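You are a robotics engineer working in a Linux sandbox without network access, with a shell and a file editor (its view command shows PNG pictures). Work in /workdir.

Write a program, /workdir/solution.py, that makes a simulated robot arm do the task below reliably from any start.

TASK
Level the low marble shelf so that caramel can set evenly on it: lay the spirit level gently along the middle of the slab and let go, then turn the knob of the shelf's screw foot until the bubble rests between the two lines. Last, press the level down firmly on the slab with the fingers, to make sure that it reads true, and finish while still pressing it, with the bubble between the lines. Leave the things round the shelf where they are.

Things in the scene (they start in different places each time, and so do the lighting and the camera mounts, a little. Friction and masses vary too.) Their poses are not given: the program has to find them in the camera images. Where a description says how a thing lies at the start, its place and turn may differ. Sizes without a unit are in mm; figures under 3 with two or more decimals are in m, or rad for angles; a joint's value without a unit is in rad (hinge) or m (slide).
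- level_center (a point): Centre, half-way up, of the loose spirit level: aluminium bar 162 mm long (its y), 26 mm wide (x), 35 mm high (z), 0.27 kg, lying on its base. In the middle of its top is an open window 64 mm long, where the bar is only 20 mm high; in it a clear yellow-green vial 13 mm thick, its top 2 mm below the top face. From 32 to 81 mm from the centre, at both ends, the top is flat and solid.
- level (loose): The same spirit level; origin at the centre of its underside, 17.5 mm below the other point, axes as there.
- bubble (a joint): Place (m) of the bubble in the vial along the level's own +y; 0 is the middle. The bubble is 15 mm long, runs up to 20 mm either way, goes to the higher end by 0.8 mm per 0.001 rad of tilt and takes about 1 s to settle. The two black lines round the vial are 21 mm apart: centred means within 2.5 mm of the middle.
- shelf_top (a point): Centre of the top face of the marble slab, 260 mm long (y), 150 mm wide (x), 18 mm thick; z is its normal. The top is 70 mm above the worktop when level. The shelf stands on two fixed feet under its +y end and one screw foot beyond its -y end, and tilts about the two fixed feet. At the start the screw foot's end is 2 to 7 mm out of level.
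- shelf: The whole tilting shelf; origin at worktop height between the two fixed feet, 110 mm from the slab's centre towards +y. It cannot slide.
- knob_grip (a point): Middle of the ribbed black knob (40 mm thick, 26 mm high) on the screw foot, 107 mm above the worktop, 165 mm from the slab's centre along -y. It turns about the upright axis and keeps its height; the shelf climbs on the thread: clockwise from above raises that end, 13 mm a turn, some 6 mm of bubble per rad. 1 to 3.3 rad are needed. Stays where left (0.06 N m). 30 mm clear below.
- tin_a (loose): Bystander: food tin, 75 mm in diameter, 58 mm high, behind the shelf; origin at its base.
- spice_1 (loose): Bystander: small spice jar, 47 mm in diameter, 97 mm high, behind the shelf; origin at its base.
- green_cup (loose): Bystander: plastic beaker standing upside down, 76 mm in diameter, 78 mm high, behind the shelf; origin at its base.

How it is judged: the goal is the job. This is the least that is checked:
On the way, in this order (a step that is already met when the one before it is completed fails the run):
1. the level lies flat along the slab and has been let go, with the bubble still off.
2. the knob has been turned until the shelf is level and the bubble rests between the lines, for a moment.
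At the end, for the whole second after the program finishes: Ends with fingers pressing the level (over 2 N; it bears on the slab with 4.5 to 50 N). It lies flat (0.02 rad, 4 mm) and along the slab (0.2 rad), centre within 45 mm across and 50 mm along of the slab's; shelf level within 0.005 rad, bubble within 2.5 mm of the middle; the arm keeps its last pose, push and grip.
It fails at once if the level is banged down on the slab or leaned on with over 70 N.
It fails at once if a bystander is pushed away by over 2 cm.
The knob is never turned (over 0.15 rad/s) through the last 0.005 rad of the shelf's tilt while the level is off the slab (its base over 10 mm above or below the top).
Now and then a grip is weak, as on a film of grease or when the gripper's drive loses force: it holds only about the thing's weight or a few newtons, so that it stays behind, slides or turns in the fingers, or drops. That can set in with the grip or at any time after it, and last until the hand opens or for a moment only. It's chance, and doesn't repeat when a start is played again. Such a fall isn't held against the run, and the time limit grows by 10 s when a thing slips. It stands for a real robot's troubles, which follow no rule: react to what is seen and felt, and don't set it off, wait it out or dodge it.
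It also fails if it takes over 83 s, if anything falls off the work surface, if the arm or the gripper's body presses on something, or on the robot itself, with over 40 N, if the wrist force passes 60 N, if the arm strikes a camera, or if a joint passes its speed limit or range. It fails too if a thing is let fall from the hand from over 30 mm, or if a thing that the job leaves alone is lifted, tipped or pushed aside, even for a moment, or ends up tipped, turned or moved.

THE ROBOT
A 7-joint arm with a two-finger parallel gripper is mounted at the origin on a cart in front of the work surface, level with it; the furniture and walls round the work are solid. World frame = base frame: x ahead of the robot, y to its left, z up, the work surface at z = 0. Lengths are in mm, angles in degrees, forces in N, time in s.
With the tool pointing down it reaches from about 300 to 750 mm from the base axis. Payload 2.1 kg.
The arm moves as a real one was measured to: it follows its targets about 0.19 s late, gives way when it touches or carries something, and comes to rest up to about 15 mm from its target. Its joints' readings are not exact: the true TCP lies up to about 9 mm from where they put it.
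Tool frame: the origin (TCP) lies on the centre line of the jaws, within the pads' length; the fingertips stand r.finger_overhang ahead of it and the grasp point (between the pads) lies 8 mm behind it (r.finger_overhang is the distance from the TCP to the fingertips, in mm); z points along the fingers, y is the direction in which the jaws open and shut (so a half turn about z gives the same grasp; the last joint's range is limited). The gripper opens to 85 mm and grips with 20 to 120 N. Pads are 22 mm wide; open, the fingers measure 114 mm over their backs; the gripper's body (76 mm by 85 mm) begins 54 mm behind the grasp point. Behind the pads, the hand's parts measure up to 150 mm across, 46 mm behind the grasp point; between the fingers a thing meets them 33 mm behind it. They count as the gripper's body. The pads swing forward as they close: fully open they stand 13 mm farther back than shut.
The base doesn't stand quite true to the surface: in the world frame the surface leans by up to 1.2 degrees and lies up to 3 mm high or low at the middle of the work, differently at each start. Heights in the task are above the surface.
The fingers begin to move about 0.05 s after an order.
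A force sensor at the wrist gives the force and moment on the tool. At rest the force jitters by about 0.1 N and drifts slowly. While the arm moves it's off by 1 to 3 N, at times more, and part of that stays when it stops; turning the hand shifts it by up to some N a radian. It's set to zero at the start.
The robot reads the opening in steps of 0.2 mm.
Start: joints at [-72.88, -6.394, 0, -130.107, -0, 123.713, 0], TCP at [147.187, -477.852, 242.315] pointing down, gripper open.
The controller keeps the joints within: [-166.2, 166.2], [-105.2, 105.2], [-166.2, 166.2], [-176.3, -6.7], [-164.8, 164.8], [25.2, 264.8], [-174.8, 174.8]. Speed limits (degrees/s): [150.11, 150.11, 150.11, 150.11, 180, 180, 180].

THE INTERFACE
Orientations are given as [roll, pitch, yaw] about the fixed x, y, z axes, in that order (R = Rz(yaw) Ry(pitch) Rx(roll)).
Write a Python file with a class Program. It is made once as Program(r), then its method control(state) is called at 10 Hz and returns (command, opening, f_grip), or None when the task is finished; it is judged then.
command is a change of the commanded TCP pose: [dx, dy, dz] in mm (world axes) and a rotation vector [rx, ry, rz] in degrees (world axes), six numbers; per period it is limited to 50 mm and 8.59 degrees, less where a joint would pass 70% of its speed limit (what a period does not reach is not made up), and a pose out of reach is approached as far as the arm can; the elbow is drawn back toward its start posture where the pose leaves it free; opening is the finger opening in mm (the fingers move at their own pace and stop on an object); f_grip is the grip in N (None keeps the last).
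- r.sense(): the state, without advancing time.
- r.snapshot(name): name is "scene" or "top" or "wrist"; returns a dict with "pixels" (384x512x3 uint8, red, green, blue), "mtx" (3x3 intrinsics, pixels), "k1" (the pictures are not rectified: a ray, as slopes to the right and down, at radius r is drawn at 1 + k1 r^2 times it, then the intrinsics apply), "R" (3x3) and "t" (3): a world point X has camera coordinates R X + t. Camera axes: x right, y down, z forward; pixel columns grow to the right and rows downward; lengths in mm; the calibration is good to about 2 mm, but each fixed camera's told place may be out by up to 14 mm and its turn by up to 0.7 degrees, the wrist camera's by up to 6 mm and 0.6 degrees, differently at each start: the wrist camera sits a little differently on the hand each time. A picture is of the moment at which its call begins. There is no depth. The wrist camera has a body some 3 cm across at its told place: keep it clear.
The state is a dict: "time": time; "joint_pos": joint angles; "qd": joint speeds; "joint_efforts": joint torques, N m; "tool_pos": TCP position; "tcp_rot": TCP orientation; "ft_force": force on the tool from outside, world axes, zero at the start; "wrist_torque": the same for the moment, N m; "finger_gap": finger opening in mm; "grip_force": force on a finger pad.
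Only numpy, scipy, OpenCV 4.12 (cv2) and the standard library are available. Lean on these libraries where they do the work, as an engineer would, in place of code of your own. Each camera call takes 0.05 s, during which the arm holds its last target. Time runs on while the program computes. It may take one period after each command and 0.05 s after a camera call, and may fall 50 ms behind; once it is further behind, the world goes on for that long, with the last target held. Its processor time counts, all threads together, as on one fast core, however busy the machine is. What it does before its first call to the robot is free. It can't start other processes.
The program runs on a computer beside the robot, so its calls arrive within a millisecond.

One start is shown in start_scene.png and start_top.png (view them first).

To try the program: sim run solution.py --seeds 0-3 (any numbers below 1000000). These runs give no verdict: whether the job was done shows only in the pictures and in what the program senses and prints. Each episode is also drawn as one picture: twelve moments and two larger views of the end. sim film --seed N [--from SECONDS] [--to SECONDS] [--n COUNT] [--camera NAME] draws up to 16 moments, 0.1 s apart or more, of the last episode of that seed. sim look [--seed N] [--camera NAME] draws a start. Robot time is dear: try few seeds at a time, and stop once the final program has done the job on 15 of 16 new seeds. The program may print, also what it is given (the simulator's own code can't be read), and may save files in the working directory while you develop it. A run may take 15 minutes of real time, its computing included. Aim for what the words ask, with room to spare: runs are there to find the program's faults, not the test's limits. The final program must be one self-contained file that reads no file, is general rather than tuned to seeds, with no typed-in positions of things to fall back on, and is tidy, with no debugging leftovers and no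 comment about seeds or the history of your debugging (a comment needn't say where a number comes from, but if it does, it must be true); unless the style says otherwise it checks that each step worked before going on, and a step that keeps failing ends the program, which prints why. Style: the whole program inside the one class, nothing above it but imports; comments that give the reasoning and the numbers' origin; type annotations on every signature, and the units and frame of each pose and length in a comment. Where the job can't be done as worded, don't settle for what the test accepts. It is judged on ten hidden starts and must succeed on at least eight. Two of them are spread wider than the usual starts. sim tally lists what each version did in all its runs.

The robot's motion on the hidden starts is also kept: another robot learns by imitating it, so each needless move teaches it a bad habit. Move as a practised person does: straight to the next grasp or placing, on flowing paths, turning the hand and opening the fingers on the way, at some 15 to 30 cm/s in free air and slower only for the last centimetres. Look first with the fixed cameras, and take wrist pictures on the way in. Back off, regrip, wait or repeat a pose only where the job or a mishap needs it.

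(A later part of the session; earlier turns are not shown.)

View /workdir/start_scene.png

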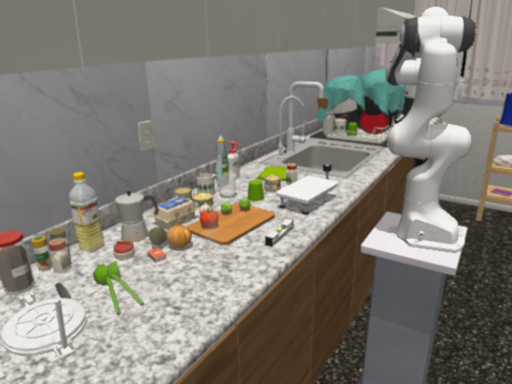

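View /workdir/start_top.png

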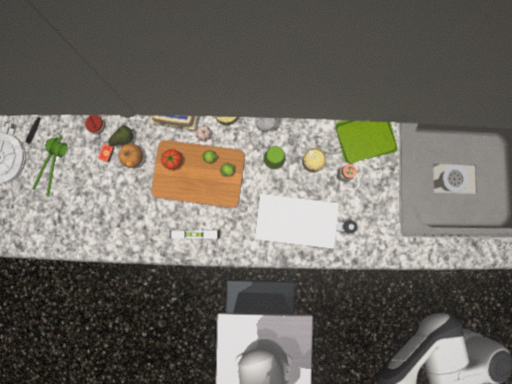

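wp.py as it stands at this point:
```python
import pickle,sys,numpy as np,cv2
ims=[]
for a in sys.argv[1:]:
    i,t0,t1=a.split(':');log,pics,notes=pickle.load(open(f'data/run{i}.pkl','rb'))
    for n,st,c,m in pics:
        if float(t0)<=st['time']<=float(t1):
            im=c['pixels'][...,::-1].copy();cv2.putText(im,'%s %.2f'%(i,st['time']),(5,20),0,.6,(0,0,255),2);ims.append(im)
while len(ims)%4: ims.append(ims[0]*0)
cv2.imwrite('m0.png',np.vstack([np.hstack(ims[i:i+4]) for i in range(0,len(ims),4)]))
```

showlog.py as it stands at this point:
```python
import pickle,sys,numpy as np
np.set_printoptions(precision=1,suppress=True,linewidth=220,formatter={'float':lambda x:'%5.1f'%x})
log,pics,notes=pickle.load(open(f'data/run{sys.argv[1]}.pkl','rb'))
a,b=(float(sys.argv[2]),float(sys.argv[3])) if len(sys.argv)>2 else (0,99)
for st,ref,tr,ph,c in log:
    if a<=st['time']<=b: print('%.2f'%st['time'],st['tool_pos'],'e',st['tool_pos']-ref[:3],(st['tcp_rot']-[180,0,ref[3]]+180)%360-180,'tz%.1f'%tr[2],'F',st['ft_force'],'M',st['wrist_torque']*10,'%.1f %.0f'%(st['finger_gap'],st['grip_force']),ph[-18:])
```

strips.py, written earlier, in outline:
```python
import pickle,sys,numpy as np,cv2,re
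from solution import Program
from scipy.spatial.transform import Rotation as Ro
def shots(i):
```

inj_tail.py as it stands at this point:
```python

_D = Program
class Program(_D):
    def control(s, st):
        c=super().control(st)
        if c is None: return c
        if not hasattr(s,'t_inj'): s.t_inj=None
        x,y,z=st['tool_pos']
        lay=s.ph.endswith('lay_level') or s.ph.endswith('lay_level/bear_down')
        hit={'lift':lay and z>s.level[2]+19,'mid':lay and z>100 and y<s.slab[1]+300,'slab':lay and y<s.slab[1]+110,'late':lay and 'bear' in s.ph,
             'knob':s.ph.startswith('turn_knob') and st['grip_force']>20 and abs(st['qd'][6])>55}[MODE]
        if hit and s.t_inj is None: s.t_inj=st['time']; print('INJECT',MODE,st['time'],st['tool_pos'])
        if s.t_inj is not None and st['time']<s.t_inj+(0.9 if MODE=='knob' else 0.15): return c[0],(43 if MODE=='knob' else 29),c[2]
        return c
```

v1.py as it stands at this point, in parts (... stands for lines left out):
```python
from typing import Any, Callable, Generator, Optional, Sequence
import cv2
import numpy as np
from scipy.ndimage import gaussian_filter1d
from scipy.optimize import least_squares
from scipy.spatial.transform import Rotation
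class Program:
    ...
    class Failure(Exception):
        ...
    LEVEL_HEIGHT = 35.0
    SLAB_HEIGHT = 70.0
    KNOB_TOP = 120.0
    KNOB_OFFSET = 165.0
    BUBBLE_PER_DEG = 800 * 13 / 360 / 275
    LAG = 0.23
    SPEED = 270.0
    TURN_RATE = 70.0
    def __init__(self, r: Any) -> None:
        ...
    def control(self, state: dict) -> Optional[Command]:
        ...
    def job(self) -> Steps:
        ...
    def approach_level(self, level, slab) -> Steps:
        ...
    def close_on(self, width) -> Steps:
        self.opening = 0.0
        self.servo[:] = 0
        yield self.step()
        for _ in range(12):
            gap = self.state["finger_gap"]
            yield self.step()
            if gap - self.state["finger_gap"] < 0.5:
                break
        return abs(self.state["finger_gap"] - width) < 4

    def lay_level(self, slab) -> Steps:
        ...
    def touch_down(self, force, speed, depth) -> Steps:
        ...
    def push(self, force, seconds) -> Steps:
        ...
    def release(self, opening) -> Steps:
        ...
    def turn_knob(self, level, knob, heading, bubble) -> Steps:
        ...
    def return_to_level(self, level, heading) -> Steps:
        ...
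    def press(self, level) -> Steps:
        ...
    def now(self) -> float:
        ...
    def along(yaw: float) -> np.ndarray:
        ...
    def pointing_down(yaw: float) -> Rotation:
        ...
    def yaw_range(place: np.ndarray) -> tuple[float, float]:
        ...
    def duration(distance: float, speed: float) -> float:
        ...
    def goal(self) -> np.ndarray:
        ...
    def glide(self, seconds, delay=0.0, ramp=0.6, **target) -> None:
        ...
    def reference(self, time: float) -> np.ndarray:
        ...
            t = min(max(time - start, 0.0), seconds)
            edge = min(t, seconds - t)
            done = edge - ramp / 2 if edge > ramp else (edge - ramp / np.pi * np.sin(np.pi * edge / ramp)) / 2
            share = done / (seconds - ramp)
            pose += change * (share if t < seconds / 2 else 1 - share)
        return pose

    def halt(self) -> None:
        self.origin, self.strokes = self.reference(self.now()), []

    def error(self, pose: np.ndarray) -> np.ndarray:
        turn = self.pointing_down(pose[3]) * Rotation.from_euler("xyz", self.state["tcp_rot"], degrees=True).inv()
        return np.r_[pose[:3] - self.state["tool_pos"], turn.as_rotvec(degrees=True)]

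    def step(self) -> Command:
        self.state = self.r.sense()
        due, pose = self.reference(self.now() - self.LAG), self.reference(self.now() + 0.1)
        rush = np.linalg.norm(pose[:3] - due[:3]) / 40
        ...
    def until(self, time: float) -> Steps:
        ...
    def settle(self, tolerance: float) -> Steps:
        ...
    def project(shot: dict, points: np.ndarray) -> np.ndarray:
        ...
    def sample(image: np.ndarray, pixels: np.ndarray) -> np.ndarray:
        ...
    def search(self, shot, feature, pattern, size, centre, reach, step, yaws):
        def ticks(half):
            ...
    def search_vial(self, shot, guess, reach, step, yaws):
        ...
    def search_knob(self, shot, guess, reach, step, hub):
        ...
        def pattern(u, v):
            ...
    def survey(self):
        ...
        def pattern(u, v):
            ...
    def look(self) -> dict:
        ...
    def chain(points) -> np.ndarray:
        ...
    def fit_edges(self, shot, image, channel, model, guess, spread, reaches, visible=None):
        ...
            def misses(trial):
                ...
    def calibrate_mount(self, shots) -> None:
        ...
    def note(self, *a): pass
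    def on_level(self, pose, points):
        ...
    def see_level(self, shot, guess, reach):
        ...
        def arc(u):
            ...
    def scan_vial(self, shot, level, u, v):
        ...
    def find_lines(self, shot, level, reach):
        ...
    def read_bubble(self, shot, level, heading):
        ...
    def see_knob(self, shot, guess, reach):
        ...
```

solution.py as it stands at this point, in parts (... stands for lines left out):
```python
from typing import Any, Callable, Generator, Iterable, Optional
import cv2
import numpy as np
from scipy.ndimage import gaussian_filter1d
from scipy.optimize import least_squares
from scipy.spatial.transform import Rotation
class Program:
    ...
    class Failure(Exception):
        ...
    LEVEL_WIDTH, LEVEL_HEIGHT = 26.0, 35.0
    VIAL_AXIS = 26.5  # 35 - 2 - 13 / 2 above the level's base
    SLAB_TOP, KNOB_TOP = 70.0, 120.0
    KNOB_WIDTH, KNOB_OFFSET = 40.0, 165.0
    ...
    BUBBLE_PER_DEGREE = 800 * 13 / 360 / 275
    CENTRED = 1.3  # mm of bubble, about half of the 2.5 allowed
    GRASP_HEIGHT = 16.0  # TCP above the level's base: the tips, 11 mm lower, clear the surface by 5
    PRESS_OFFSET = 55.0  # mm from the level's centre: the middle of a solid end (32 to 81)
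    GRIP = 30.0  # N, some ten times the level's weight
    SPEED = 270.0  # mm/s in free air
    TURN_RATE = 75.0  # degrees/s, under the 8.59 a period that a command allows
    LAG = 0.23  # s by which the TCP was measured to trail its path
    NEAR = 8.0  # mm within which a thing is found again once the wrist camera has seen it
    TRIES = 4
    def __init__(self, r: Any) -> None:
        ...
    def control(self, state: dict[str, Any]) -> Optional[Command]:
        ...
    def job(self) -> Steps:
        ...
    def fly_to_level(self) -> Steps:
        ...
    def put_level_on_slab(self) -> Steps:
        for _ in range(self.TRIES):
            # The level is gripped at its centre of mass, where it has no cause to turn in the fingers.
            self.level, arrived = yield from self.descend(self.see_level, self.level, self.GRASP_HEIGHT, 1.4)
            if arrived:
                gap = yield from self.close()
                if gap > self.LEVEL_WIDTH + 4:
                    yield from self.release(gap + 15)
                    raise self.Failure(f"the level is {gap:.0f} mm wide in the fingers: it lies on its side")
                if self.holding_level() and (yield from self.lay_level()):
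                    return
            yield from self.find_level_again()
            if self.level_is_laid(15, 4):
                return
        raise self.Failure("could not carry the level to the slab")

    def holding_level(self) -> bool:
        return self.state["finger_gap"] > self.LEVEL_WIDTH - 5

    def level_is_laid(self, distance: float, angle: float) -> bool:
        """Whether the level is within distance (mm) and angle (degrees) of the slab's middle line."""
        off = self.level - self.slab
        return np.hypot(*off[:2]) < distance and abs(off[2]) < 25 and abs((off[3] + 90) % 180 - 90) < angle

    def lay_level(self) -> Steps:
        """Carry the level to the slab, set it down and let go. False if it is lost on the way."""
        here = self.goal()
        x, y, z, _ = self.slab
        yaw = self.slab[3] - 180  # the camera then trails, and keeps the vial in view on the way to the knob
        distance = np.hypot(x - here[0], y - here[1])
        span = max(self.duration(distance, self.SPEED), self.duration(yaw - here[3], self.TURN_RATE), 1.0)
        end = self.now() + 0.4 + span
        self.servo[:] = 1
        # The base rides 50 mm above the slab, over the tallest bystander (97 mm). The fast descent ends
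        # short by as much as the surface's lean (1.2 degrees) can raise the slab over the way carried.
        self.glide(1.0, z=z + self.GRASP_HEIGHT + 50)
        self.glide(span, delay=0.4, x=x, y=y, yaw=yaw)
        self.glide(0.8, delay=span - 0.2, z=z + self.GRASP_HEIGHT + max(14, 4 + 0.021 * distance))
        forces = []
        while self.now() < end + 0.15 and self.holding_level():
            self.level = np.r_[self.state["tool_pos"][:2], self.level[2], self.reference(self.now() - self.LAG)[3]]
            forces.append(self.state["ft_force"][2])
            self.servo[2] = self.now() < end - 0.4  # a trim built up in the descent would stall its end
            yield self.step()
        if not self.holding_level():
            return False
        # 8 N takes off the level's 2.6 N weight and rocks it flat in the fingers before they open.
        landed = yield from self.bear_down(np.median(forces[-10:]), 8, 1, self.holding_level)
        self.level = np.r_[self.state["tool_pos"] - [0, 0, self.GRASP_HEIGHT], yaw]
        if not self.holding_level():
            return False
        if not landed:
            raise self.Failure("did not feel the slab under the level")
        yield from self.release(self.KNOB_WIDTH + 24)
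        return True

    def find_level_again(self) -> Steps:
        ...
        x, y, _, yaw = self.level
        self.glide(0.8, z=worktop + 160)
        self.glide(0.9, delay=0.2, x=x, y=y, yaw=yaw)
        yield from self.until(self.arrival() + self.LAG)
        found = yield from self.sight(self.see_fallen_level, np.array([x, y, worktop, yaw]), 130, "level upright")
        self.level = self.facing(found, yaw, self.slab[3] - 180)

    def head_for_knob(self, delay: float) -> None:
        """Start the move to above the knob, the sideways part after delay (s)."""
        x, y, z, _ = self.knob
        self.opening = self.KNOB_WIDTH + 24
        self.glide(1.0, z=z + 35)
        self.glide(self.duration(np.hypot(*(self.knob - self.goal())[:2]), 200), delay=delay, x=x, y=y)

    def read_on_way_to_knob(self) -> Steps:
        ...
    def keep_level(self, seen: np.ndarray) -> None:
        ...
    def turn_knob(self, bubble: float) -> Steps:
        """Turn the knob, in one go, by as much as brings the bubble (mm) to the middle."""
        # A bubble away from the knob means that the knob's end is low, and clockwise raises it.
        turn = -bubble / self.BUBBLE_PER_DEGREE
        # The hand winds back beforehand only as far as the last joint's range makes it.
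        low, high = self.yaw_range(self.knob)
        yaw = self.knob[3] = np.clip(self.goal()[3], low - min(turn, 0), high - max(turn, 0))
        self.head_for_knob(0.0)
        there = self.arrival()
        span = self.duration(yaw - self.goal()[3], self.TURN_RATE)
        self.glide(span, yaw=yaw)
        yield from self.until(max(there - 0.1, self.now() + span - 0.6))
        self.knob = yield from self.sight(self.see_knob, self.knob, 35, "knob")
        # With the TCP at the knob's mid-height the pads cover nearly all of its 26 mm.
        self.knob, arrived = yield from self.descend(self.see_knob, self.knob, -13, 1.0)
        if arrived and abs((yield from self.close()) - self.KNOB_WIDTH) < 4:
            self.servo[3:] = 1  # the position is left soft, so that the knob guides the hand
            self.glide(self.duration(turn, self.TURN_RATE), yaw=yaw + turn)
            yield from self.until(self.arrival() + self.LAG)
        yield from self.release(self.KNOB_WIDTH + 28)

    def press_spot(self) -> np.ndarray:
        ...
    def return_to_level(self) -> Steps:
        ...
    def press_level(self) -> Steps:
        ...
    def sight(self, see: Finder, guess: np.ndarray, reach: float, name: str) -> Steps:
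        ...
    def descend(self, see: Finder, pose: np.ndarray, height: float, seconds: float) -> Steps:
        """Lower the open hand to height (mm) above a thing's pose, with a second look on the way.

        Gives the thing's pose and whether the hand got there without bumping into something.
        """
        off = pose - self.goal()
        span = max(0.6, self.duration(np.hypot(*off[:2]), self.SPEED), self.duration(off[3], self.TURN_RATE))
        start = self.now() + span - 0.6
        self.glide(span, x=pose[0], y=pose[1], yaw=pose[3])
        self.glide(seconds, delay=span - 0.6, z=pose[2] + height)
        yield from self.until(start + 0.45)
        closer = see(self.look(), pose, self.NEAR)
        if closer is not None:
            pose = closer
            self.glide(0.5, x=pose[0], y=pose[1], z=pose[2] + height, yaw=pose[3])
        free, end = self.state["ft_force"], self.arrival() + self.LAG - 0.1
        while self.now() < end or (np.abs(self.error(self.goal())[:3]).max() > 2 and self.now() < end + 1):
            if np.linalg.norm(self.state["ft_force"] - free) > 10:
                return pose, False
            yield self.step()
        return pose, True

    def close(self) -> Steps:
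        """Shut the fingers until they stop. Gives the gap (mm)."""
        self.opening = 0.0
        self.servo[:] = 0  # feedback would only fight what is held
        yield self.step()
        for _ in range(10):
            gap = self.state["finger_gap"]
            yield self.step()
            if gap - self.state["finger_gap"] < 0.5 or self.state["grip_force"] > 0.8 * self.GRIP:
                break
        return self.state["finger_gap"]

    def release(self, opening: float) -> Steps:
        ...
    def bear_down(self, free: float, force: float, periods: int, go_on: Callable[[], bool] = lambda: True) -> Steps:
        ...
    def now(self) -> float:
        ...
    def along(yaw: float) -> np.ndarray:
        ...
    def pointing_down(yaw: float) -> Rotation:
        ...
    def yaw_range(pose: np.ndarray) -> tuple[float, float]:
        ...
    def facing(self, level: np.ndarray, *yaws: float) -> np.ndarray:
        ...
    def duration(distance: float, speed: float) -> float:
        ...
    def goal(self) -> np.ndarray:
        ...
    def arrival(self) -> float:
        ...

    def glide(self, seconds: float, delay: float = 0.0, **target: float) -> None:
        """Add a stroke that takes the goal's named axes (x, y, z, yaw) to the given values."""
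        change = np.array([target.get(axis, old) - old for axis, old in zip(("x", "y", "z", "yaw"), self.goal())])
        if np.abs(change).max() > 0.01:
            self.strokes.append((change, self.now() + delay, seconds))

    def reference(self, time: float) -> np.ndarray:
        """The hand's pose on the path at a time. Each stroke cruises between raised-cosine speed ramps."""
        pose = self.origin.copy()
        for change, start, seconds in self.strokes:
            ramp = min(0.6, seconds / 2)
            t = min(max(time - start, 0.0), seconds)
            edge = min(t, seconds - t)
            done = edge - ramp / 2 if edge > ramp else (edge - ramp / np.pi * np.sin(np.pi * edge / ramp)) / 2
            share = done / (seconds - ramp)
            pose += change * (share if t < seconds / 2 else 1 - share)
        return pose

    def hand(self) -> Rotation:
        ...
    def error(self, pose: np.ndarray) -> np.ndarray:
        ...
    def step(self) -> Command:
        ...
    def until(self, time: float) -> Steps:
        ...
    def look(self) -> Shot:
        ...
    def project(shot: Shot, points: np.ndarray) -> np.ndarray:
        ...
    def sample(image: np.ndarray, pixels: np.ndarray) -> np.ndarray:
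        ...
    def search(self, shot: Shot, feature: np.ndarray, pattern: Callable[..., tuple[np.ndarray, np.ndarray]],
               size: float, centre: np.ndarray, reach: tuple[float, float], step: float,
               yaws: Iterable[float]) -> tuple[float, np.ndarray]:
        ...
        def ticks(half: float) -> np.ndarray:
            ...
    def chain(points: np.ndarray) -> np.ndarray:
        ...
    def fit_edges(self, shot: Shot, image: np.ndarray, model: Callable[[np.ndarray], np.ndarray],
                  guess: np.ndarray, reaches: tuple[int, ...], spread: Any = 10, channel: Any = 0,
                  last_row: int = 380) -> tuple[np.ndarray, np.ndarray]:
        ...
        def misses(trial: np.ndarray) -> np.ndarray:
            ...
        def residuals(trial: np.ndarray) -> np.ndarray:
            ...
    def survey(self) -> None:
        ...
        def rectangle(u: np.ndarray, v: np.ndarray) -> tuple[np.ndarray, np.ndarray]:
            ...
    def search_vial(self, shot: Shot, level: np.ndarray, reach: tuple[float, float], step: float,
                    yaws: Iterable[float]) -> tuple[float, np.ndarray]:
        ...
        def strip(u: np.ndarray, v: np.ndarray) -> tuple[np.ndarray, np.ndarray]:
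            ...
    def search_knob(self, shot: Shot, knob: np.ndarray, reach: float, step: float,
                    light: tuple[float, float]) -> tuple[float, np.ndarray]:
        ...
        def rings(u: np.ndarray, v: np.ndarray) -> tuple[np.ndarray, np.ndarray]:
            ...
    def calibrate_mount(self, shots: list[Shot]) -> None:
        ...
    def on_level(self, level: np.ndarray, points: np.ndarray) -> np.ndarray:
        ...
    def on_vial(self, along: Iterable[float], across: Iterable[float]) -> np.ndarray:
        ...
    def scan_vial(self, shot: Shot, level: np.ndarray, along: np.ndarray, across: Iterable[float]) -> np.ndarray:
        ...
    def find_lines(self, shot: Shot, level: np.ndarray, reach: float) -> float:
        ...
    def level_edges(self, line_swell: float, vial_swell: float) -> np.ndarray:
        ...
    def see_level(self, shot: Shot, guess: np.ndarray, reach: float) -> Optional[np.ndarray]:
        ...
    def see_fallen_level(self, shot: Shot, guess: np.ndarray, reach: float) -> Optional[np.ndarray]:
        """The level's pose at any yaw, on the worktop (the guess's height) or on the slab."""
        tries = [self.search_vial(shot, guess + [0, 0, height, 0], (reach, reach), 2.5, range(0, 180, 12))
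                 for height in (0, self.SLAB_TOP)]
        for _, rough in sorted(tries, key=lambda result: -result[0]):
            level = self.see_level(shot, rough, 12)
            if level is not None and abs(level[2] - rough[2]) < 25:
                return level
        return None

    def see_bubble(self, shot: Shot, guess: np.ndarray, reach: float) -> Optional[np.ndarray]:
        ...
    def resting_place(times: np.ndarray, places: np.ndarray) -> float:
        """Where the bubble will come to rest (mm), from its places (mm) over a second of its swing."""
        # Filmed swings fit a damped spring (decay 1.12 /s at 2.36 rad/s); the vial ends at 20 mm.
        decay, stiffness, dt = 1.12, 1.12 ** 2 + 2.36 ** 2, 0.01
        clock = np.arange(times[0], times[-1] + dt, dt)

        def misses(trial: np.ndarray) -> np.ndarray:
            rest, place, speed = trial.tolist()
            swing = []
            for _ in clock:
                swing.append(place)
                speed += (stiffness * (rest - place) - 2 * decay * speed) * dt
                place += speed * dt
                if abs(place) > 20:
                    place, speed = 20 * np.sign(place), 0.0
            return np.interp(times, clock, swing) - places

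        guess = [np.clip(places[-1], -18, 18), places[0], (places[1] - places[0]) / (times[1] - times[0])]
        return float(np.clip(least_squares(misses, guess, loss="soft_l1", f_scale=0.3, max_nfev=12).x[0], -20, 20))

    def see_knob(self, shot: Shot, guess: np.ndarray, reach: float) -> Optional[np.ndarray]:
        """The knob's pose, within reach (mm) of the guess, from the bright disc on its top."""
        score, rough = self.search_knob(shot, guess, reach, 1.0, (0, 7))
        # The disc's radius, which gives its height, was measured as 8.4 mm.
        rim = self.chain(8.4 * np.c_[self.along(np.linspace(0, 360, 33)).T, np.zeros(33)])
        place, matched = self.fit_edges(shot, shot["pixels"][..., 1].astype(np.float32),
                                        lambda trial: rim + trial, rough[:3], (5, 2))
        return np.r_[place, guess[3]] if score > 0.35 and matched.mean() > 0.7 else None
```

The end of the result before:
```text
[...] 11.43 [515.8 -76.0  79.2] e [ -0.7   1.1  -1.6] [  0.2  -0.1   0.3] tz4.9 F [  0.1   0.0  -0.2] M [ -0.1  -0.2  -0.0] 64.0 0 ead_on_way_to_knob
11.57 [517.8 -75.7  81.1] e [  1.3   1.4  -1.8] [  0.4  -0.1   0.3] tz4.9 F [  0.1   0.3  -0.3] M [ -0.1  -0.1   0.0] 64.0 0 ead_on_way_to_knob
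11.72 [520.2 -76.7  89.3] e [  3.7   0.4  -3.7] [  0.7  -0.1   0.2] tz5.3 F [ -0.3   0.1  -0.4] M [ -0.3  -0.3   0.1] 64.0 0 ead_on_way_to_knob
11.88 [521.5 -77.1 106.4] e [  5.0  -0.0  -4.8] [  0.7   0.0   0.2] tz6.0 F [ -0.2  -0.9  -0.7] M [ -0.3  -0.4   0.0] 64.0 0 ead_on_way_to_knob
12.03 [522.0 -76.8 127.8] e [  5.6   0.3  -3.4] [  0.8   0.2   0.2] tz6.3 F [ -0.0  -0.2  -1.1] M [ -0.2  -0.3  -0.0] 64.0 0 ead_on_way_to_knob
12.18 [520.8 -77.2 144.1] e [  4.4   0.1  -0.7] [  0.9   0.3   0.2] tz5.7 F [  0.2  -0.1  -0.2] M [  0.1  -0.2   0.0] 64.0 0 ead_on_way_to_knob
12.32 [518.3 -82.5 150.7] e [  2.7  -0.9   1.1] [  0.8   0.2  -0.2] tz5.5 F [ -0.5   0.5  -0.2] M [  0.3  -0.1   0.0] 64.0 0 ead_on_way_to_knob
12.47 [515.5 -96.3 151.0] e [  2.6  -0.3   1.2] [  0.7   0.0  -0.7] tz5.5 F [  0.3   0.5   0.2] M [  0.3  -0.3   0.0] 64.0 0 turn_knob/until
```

```bash
cd /workdir; python3 - <<'E'
s=open('solution.py').read()
def rep(a,b):
    global s
    assert s.count(a)==1,a
    s=s.replace(a,b)
rep("""2.36 rad/s); the vial ends at 20 mm.
        decay, stiffness, dt = 1.12, 1.12 ** 2 + 2.36 ** 2, 0.01""","""2.36 rad/s) with an end stop seen at 19.7 mm.
        decay, stiffness, stop, dt = 1.12, 1.12 ** 2 + 2.36 ** 2, 19.7, 0.01""")
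rep("""                if abs(place) > 20:
                    place, speed = 20 * np.sign(place), 0.0""","""                if abs(place) > stop:
                    place, speed = (stop if place > 0 else -stop), 0.0""")
a=s.index("        guess = [np.clip(places[-1]");b=s.index("    def see_knob")
s=s[:a]+'''        # A swing that hits the stop has more than one likely fit, so several are tried.
        first = [places[0], (places[1] - places[0]) / (times[1] - times[0])]
        fits = [least_squares(misses, [rest, *first], loss="soft_l1", f_scale=0.3, max_nfev=15)
                for rest in np.clip(places[-1] + np.array([-4, 0, 4]), -19, 19)]
        return float(np.clip(min(fits, key=lambda fit: fit.cost).x[0], -20, 20))

'''+s[b:]
rep("# 8 N takes","# 10 N takes");rep("[-10:]), 8, 1,","[-10:]), 10, 1,")
open('solution.py','w').write(s)
t=open('inj_tail.py').read()
t=t.replace("y<s.slab[1]+300","y<s.slab[1]+260").replace("y<s.slab[1]+110","y<s.slab[1]+120").replace("else 29","else 32").replace("else 0.15","else 0.25").replace("'late':","'over':False,'late':")
t+='''    def resting_place(s,t,p): return super().resting_place(t,p)*(2.6 if MODE=='over' else 1)
'''
open('inj_tail.py','w').write(t)
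E
for m in mid:12 slab:13 slab:101 over:106; do (cat solution.py dev_tail.py; echo "MODE='${m%:*}'"; cat inj_tail.py) > inj.py; sim run inj.py --seeds ${m#*:} | grep -v " run$"; done
```

```text
seed 12: ran (21.48 s, 0.83 s of it while the program computed)
  peaks (forces smoothed over 0.04 s; joint_speed as a share of its limit): {'wrist_N': 25.95, 'joint_speed': 0.35}
  printed:
    INJECT mid 7.4 [437.1 162.6 121.6]
    9.30 FALLEN [448.4 107.1  -4.5  96.9]
    13.83 FALLEN [455.8 108.5  -2.9  96.8]
    18.98 NOLEVEL None
    18.98 NOLEVEL None
    18.98 FALLEN None
    19.23 NOLEVEL None
    19.23 NOLEVEL None
    19.23 FALLEN None
    19.44 NOLEVEL None
    19.44 NOLEVEL None
    19.44 FALLEN None
    19.68 NOLEVEL None
    19.68 NOLEVEL None
    19.68 FALLEN None
    19.93 NOLEVEL None
    19.93 NOLEVEL None
    19.93 FALLEN None
    Stopped: the wrist camera does not see the level upright
    id 38262 F [-0.   0.1  0.3] tcp [474.4  50.2 152.3] q7max 138  [455.8 108.5  -2.9  96.8]  [455.7 108.6  -2.6 -83.3]
seed 12 drawn, picture: /workdir/pics/film_65_12.png
seed 13: ran (12.51 s, 0.96 s of it while the program computed)
  peaks (forces smoothed over 0.04 s; joint_speed as a share of its limit): {'wrist_N': 5.4, 'joint_speed': 0.32}
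  printed:
    INJECT slab 7.8583 [537.2  22.  128.6]
    9.76 NOLEVEL None
    9.76 NOLEVEL None
    9.76 FALLEN None
    10.05 NOLEVEL None
    10.05 NOLEVEL None
    10.05 FALLEN None
    10.32 NOLEVEL None
    10.32 NOLEVEL None
    10.32 FALLEN None
    10.62 NOLEVEL None
    10.62 NOLEVEL None
    10.62 FALLEN None
    10.92 NOLEVEL None
    10.92 NOLEVEL None
    10.92 FALLEN None
    Stopped: the wrist camera does not see the level upright
    id 44079 F [ 0.4  0.3 -0.1] tcp [554.5 -68.  158.5] q7max 151  [ 469.8  342.3   -1.2 -103.5]  [ 469.2  341.9   -1.8 -103.4]
seed 13 drawn, picture: /workdir/pics/film_66_13.png
seed 101: ran (20.08 s, 0.83 s of it while the program computed)
  peaks (forces smoothed over 0.04 s; joint_speed as a share of its limit): {'wrist_N': 39.41, 'joint_speed': 0.3}
  printed:
    INJECT slab 8.9333 [441.1 -16.5 120.2]
    10.83 NOLEVEL None
    10.83 NOLEVEL None
    10.83 FALLEN None
    11.08 NOLEVEL None
    11.08 NOLEVEL None
    11.08 FALLEN None
    11.37 FALLEN [ 395.3 -103.   -10.2  102.4]
    13.78 FALLEN [414.5 -89.6  55.1 103. ]
    16.20 FALLEN [422.6 -90.9  49.6 103. ]
    18.62 FALLEN [427.3 -91.9  49.9 102.7]
    Stopped: could not carry the level to the slab
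    id 37338 F [-0.2 -0.1  0. ] tcp [420.1 -89.2 150.3] q7max 74  [422.4 -90.9  49.8 -77. ]  [427.3 -91.9  49.9 102.7]
seed 101 drawn, picture: /workdir/pics/film_67_101.png
seed 106: ran (31.74 s, 0.14 s of it while the program computed)
  peaks (forces smoothed over 0.04 s; joint_speed as a share of its limit): {'wrist_N': 16.7, 'joint_speed': 0.44}
  printed:
    11.74 rest 8.54 [8.4 8.2 8.1 8.1 8.1 8.3 8.3 8.5 8.4]
    20.79 bubble -13.90
    28.14 bubble 0.05
    30.39 bubble 0.20
    id 37178 F [-2.4 -0.1 12.2] tcp [442.9 -21.3 112.4] q7max 164  [439.1 -76.9  66.3  87.6]  [440.  -76.3  66.5  86.8]
seed 106 drawn, picture: /workdir/pics/film_68_106.png
```

```bash
cd /workdir; python3 wp.py 38262:9.2:19 44079:9.7:9.8 37338:10.8:10.9 37338:11.3:14.4;  python3 showlog.py 38262 10.5 13 | cut -c1-170|awk 'NR%2'; python3 showlog.py 38262 15 17.6 | cut -c1-170|awk 'NR%2'
```

View /workdir/m0.png

```text
10.53 [440.1 108.0  42.4] e [ -8.4   0.7   0.3] [ -0.8   0.2   0.1] tz5.1 F [ -0.6   0.5   0.1] M [  0.1  -0.7   0.1] 50.1 0 el_on_slab/descend
10.73 [438.5 108.1  20.3] e [-10.0   0.8   1.7] [ -0.9   0.3   0.1] tz4.2 F [ -0.9  -0.6  -0.3] M [ -0.1  -0.5  -0.1] 50.1 0 el_on_slab/descend
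10.93 [443.0 108.3  15.1] e [ -5.5   1.0   3.4] [ -0.5   0.3  -0.0] tz2.4 F [ -0.4   0.4  -0.3] M [ -0.1  -0.7   0.0] 50.1 0 el_on_slab/descend
11.13 [447.6 107.8  15.8] e [ -0.9   0.5   4.1] [ -0.1   0.3  -0.2] tz0.5 F [  0.3   0.1   0.4] M [ -0.1  -0.8  -0.0] 50.1 0 el_on_slab/descend
11.33 [447.8 107.4  14.5] e [ -0.7   0.1   2.9] [ -0.1   0.3  -0.2] tz-0.4 F [ -0.4   0.2   0.0] M [ -0.1  -0.6   0.0] 50.1 0 el_on_slab/descend
11.53 [447.4 107.7  12.8] e [ -1.2   0.4   1.1] [ -0.2   0.3  -0.2] tz-0.4 F [ -0.0   0.0   0.3] M [ -0.1  -0.6  -0.0] 44.1 0 evel_on_slab/close
11.73 [448.1 108.1  12.5] e [ -0.5   0.8   0.9] [ -0.0   0.3  -0.2] tz-0.6 F [ -3.3  -0.4   8.9] M [ -1.6   7.2   0.2] 25.3 32 _on_slab/lay_level
11.93 [448.2 108.2  12.6] e [ -0.3   0.8   0.9] [ -0.0   0.3  -0.2] tz-0.8 F [ -0.3   0.2   0.4] M [  0.1  -0.5  -0.0] 25.3 31 _on_slab/lay_level
12.13 [449.1 108.3  13.4] e [  0.6   1.0  -1.9] [  0.1   0.2  -0.1] tz-0.5 F [ -0.6   0.2  -1.7] M [ -0.5   1.3   0.1] 25.7 15 _on_slab/lay_level
12.33 [453.6 109.1  32.6] e [  5.1   1.8  -9.0] [  0.3   0.2  -0.1] tz0.1 F [ -0.5  -0.2  -1.7] M [ -0.1   0.1  -0.1] 22.6 0 _on_slab/lay_level
12.53 [461.3 105.6  80.6] e [  3.9  -3.1  25.8] [  0.8   0.1  -0.7] tz-14.0 F [  0.8   1.4   1.9] M [ -0.4  -0.1   0.1] 6.4 0 _level_again/until
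12.73 [461.8 105.7  82.6] e [  4.4  -3.1  27.8] [  1.1   0.1  -0.6] tz-15.3 F [ -0.9   0.4   2.3] M [ -0.2  -0.4  -0.0] 36.2 0 _level_again/until
12.93 [451.0 108.3  49.3] e [ -6.4  -0.4 -11.2] [ -1.2  -0.2   0.1] tz-10.1 F [ -1.2   0.5  -3.1] M [  0.0   0.6   0.0] 50.1 0 _level_again/until
15.08 [445.5 107.4  28.1] e [-10.2  -1.2  -3.3] [ -1.0  -0.1   0.3] tz2.7 F [ -0.6  -0.0  -0.7] M [  0.1  -0.6  -0.1] 50.1 0 el_on_slab/descend
15.28 [446.6 107.7  15.1] e [ -9.0  -0.9  -0.6] [ -0.9  -0.1   0.2] tz2.6 F [ -0.2   0.1  -0.6] M [ -0.0  -0.6  -0.0] 50.1 0 el_on_slab/descend
15.48 [452.6 109.2  15.7] e [ -3.1   0.6   2.3] [ -0.3  -0.1   0.2] tz0.9 F [ -0.2   0.7   0.0] M [ -0.1  -0.8   0.1] 50.1 0 el_on_slab/descend
15.68 [454.8 109.7  16.6] e [ -0.9   1.1   3.2] [ -0.1  -0.0   0.1] tz-0.7 F [ -0.2   0.1   0.3] M [ -0.0  -0.6   0.1] 50.1 0 el_on_slab/descend
15.88 [454.4 109.6  14.9] e [ -1.3   1.0   1.5] [ -0.1  -0.0   0.1] tz-0.9 F [ -0.4   0.0   0.0] M [ -0.1  -0.5   0.1] 50.1 0 evel_on_slab/close
16.08 [454.2 109.5  13.5] e [ -1.5   0.9   0.1] [ -0.2  -0.0   0.1] tz-0.9 F [ -0.3   0.3   0.2] M [  0.0  -0.6  -0.0] 29.2 0 evel_on_slab/close
16.28 [455.0 109.6  13.7] e [ -0.7   1.0   0.3] [ -0.0  -0.0   0.1] tz-1.1 F [ -1.2  -0.1   2.7] M [ -0.4   1.7  -0.0] 25.3 31 _on_slab/lay_level
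16.48 [455.1 109.6  13.7] e [ -0.5   1.0   0.1] [ -0.0  -0.0   0.1] tz-1.1 F [ -1.1   0.0  -0.0] M [ -0.4   1.6   0.1] 25.3 31 _on_slab/lay_level
16.68 [457.8 110.0  18.6] e [  2.1   1.4  -7.8] [  0.2   0.0   0.1] tz-0.5 F [  0.6  -0.4  -4.8] M [ -0.3  -0.5  -0.0] 25.3 31 _on_slab/lay_level
16.88 [460.9 110.3  48.6] e [  5.2   1.9 -15.9] [ -0.1  -0.1   0.0] tz0.6 F [ -1.1   2.0  -8.8] M [  9.1   0.5  -0.4] 25.3 31 _on_slab/lay_level
17.08 [463.8  99.3  89.0] e [  6.0   1.5 -18.4] [ -0.1  -0.2  -0.7] tz1.4 F [ -1.4   3.8  -6.9] M [ 15.2   2.6  -0.9] 25.3 30 _on_slab/lay_level
17.28 [469.0  72.2 113.1] e [  4.2   9.9 -14.8] [  0.4   0.5  -1.0] tz1.6 F [ -2.0  20.1  -9.1] M [ 70.3   5.7  -0.2] 24.8 30 _on_slab/lay_level
17.48 [473.4  50.6 115.4] e [ -1.4  40.0 -14.1] [  0.4   1.7  -0.2] tz2.1 F [ -1.7   5.3  -3.7] M [ -0.9  -0.5  -0.5] 21.5 0 _on_slab/lay_level
```

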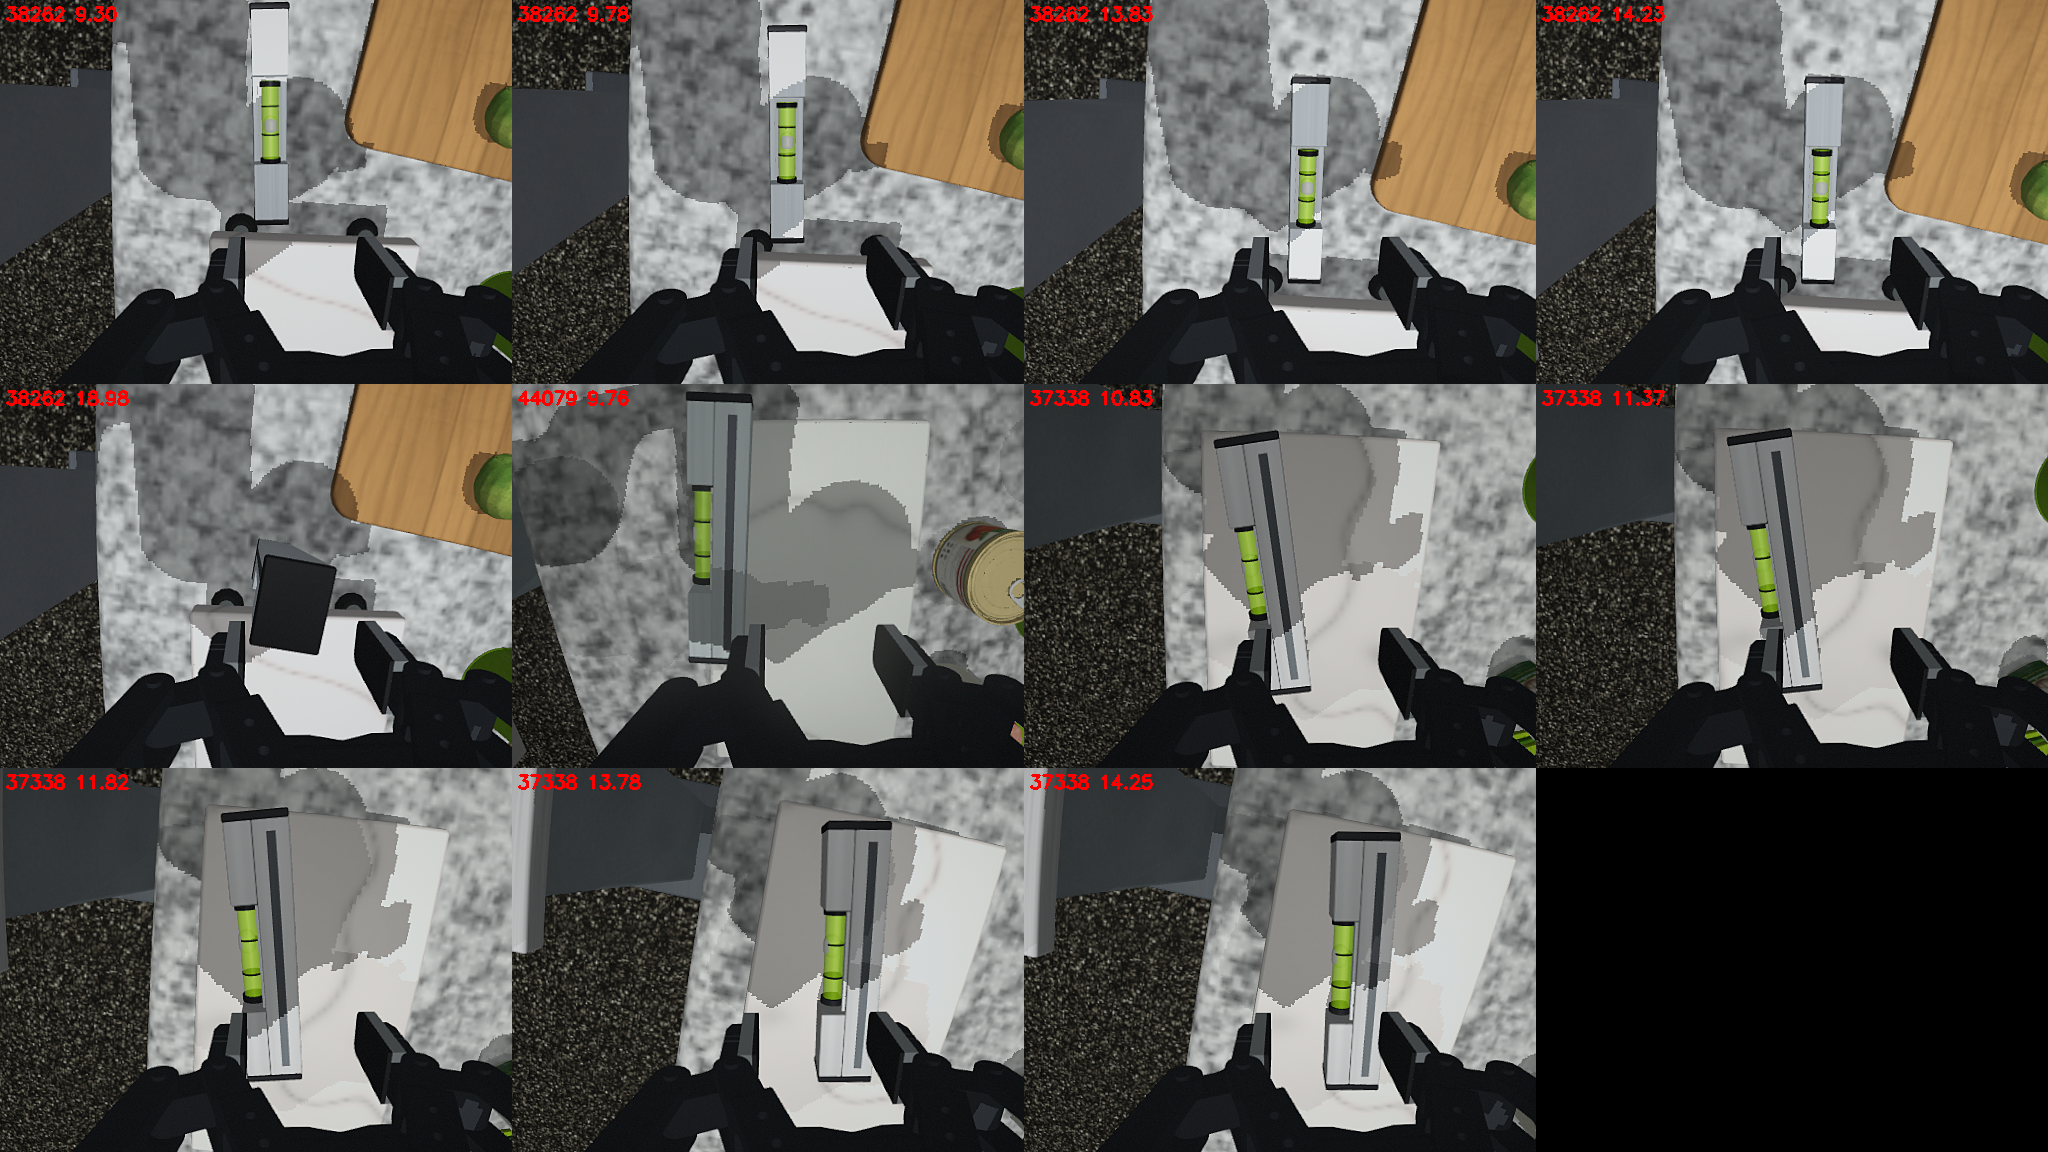

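```bash
cd /workdir; python3 - <<'E'
s=open('solution.py').read()
def rep(a,b):
    global s
    assert s.count(a)==1,a
    s=s.replace(a,b)
a=s.index("    def lay_level");b=s.index("    def head_for_knob")
s=s[:a]+'''    def draw_out_level(self) -> Steps:
        """A level that fell by the shelf can reach under the slab: take it 35 mm clear before lifting."""
        axes = np.array([self.along(self.slab[3]), self.along(self.slab[3] + 90)])
        ends = (self.level[:2] + np.outer([-81, 81], self.along(self.level[3])) - self.slab[:2]) @ axes.T
        room = np.abs(ends) - [130, 75]  # each end's distance beyond the slab's end and beyond its side
        end = room.max(1).argmin()
        side = room[end].argmax()
        if room[end, side] < 25 and self.level[2] < self.slab[2] - self.LEVEL_HEIGHT:
            here = self.goal()
            x, y = here[:2] + (35 - room[end, side]) * np.sign(ends[end, side]) * axes[side]
            self.glide(0.4, z=here[2] + 8)
            self.glide(0.9, x=x, y=y)
            yield from self.until(self.now() + 0.7)

    def lay_level(self) -> Steps:
        """Carry the level to the slab, set it down and let go. False if it is lost on the way."""
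        self.servo[:] = 1
        yield from self.draw_out_level()
        here = self.goal()
        x, y, z, _ = self.slab
        yaw = self.slab[3] - 180  # the camera then trails, and keeps the vial in view on the way to the knob
        distance = np.hypot(x - here[0], y - here[1])
        span = max(self.duration(distance, self.SPEED), self.duration(yaw - here[3], self.TURN_RATE), 1.0)
        end = self.now() + 0.4 + span
        # The base rides 50 mm above the slab, over the tallest bystander (97 mm). The fast descent ends
        # short by as much as the surface's lean (1.2 degrees) can raise the slab over the way carried.
        self.glide(1.0, z=z + self.GRASP_HEIGHT + 50)
        self.glide(span, delay=0.4, x=x, y=y, yaw=yaw)
        self.glide(0.8, delay=span - 0.2, z=z + self.GRASP_HEIGHT + max(14, 4 + 0.021 * distance))
        forces = []
        while self.now() < end + 0.15:
            if not self.holding_level():
                self.halt()
                return False
            self.level = self.reference(self.now() - self.LAG) - [0, 0, self.GRASP_HEIGHT, 0]
            forces.append(self.state["ft_force"][2])
            self.servo[2] = self.now() < end - 0.4  # a trim built up in the descent would stall its end
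            yield self.step()
        # 10 N takes off the level's 2.6 N weight and rocks it flat in the fingers before they open.
        landed = yield from self.bear_down(np.median(forces[-10:]), 10, 1, self.holding_level)
        if not landed and self.holding_level():
            raise self.Failure("did not feel the slab under the level")
        self.level = np.r_[self.state["tool_pos"] - [0, 0, self.GRASP_HEIGHT], yaw]
        landed = landed and self.holding_level()
        yield from self.release(self.KNOB_WIDTH + 24)
        return landed

    def find_level_again(self) -> Steps:
        """After a slip or a missed grasp: look from above the place where the level was last known."""
        x, y, _, yaw = self.level
        worktop = self.slab[2] - self.SLAB_TOP
        self.opening = self.LEVEL_WIDTH + 24
        self.glide(0.7, z=worktop + 155)
        self.glide(0.8, delay=0.2, x=x, y=y, yaw=yaw)
        yield from self.until(self.now() + 2 * self.LAG)
        self.servo[:] = 1  # the arm has caught up with its path
        yield from self.until(self.arrival() + 0.1)
        found = yield from self.sight(self.see_fallen_level, np.array([x, y, worktop, yaw]), 130, "level upright")
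        self.level = self.facing(found, yaw, self.slab[3] - 180)

'''+s[b:]
rep("""free) > 10:
""","""free) > 10:
                yield from self.release(self.opening)
""")
rep('''    def reference(self''','''    def halt(self) -> None:
        """End the path at the target last sent, with the trim held while the arm runs out."""
        self.origin, self.strokes = self.reference(self.now()), []
        self.servo[:] = 0

    def reference(self''')
rep("""            level = self.see_level(shot, rough, 12)
            if level is not None and abs(level[2] - rough[2]) < 25:
                return level
""","""            seen = self.see_bubble(shot, rough, 12)  # the bubble faces up only if the level is on its base
            if seen is not None and abs(seen[2] - rough[2]) < 25:
                return seen[:4]
""")
rep("""            if arrived:
                gap = yield from self.close()
                if gap > self.LEVEL_WIDTH + 4:
                    yield from self.release(gap + 15)
                    raise self.Failure(f"the level is {gap:.0f} mm wide in the fingers: it lies on its side")
                if self.holding_level() and (yield from self.lay_level()):
                    return
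""","""            if arrived and (yield from self.close_on(self.LEVEL_WIDTH)) and (yield from self.lay_level()):
                return
""")
rep("""        if arrived and abs((yield from self.close()) - self.KNOB_WIDTH) < 4:""","""        if arrived and (yield from self.close_on(self.KNOB_WIDTH)):""")
rep('''    def close(self) -> Steps:
        """Shut the fingers until they stop. Gives the gap (mm)."""''','''    def close_on(self, width: float) -> Steps:
        """Shut the fingers until they stop. True if that is on something of the given width (mm)."""''')
rep("""        return self.state["finger_gap"]

""","""        return abs(self.state["finger_gap"] - width) < 4

""")
open('solution.py','w').write(s)
E
cat > dbg2.py <<'E'
from strips import *
np.set_printoptions(precision=1,suppress=True)
P.slab=np.array([0,0,0,90.])
for i,ts in ((38262,(9.3,13.83,18.98)),(44079,(9.76,)),(37338,(10.83,11.37,13.78,16.2,18.62)),(37419,None),(38661,None),(38663,None),(41039,(7.17,)),(43306,(8.02,))):
    S,_,_=shots(i)
    for s in ([S['%.2f'%t] for t in ts] if ts else [list(S.values())[-1]]):
        print(i,P.see_fallen_level(s,np.r_[s['st']['tool_pos'][:2],-4,-90],130))
E
python3 dbg2.py
for m in mid:12 lift:107 ; do (cat solution.py dev_tail.py; echo "MODE='${m%:*}'"; cat inj_tail.py) > inj.py; sim run inj.py --seeds ${m#*:} | grep -v " run$"; done
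```

```text
38262 [448.4 107.1  -4.5  96.9]
38262 [455.8 108.5  -2.9  96.8]
38262 None
44079 None
37338 None
37338 None
37338 None
37338 None
37338 None
37419 [424.4 147.5  -2.2  21.8]
38661 None
38663 None
41039 [436.1 213.9  -1.7 100.9]
43306 [406.9 393.9  -5.1 135.1]
seed 12: ran (27.82 s, 0.33 s of it while the program computed)
  peaks (forces smoothed over 0.04 s; joint_speed as a share of its limit): {'wrist_N': 13.27, 'joint_speed': 0.42}
  printed:
    INJECT mid 7.45 [437.2 162.7 122. ]
    9.05 bubble -4.35
    9.05 FALLEN [453.  107.7  -4.1 100.1]
    16.68 rest 12.22 [ 7.  10.  12.4 14.  15.2 15.6 15.2 14.7]
    23.93 bubble -0.40
    26.48 bubble -0.35
    id 38262 F [-3.3  0.9 13. ] tcp [ 498.7 -147.   117.2] q7max 162  [496.2 -92.5  69.  -87.1]  [496.9 -91.7  70.2 -86. ]
seed 12 drawn, picture: /workdir/pics/film_69_12.png
seed 107: ran (21.42 s, 0.12 s of it while the program computed)
  peaks (forces smoothed over 0.04 s; joint_speed as a share of its limit): {'wrist_N': 13.01, 'joint_speed': 0.44}
  printed:
    9.77 rest 16.70 [15.9 16.4 17.  17.4 17.5 17.4 17.4 17.1]
    17.62 bubble -0.05
    20.07 bubble 0.05
    id 40725 F [-2.5  0.7 12.4] tcp [ 481.3 -223.4  116.8] q7max 160  [ 476.6 -168.8   69.1  -84.7]  [ 477.5 -168.2   70.5  -83.6]
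seed 107 drawn, picture: /workdir/pics/film_70_107.png
```

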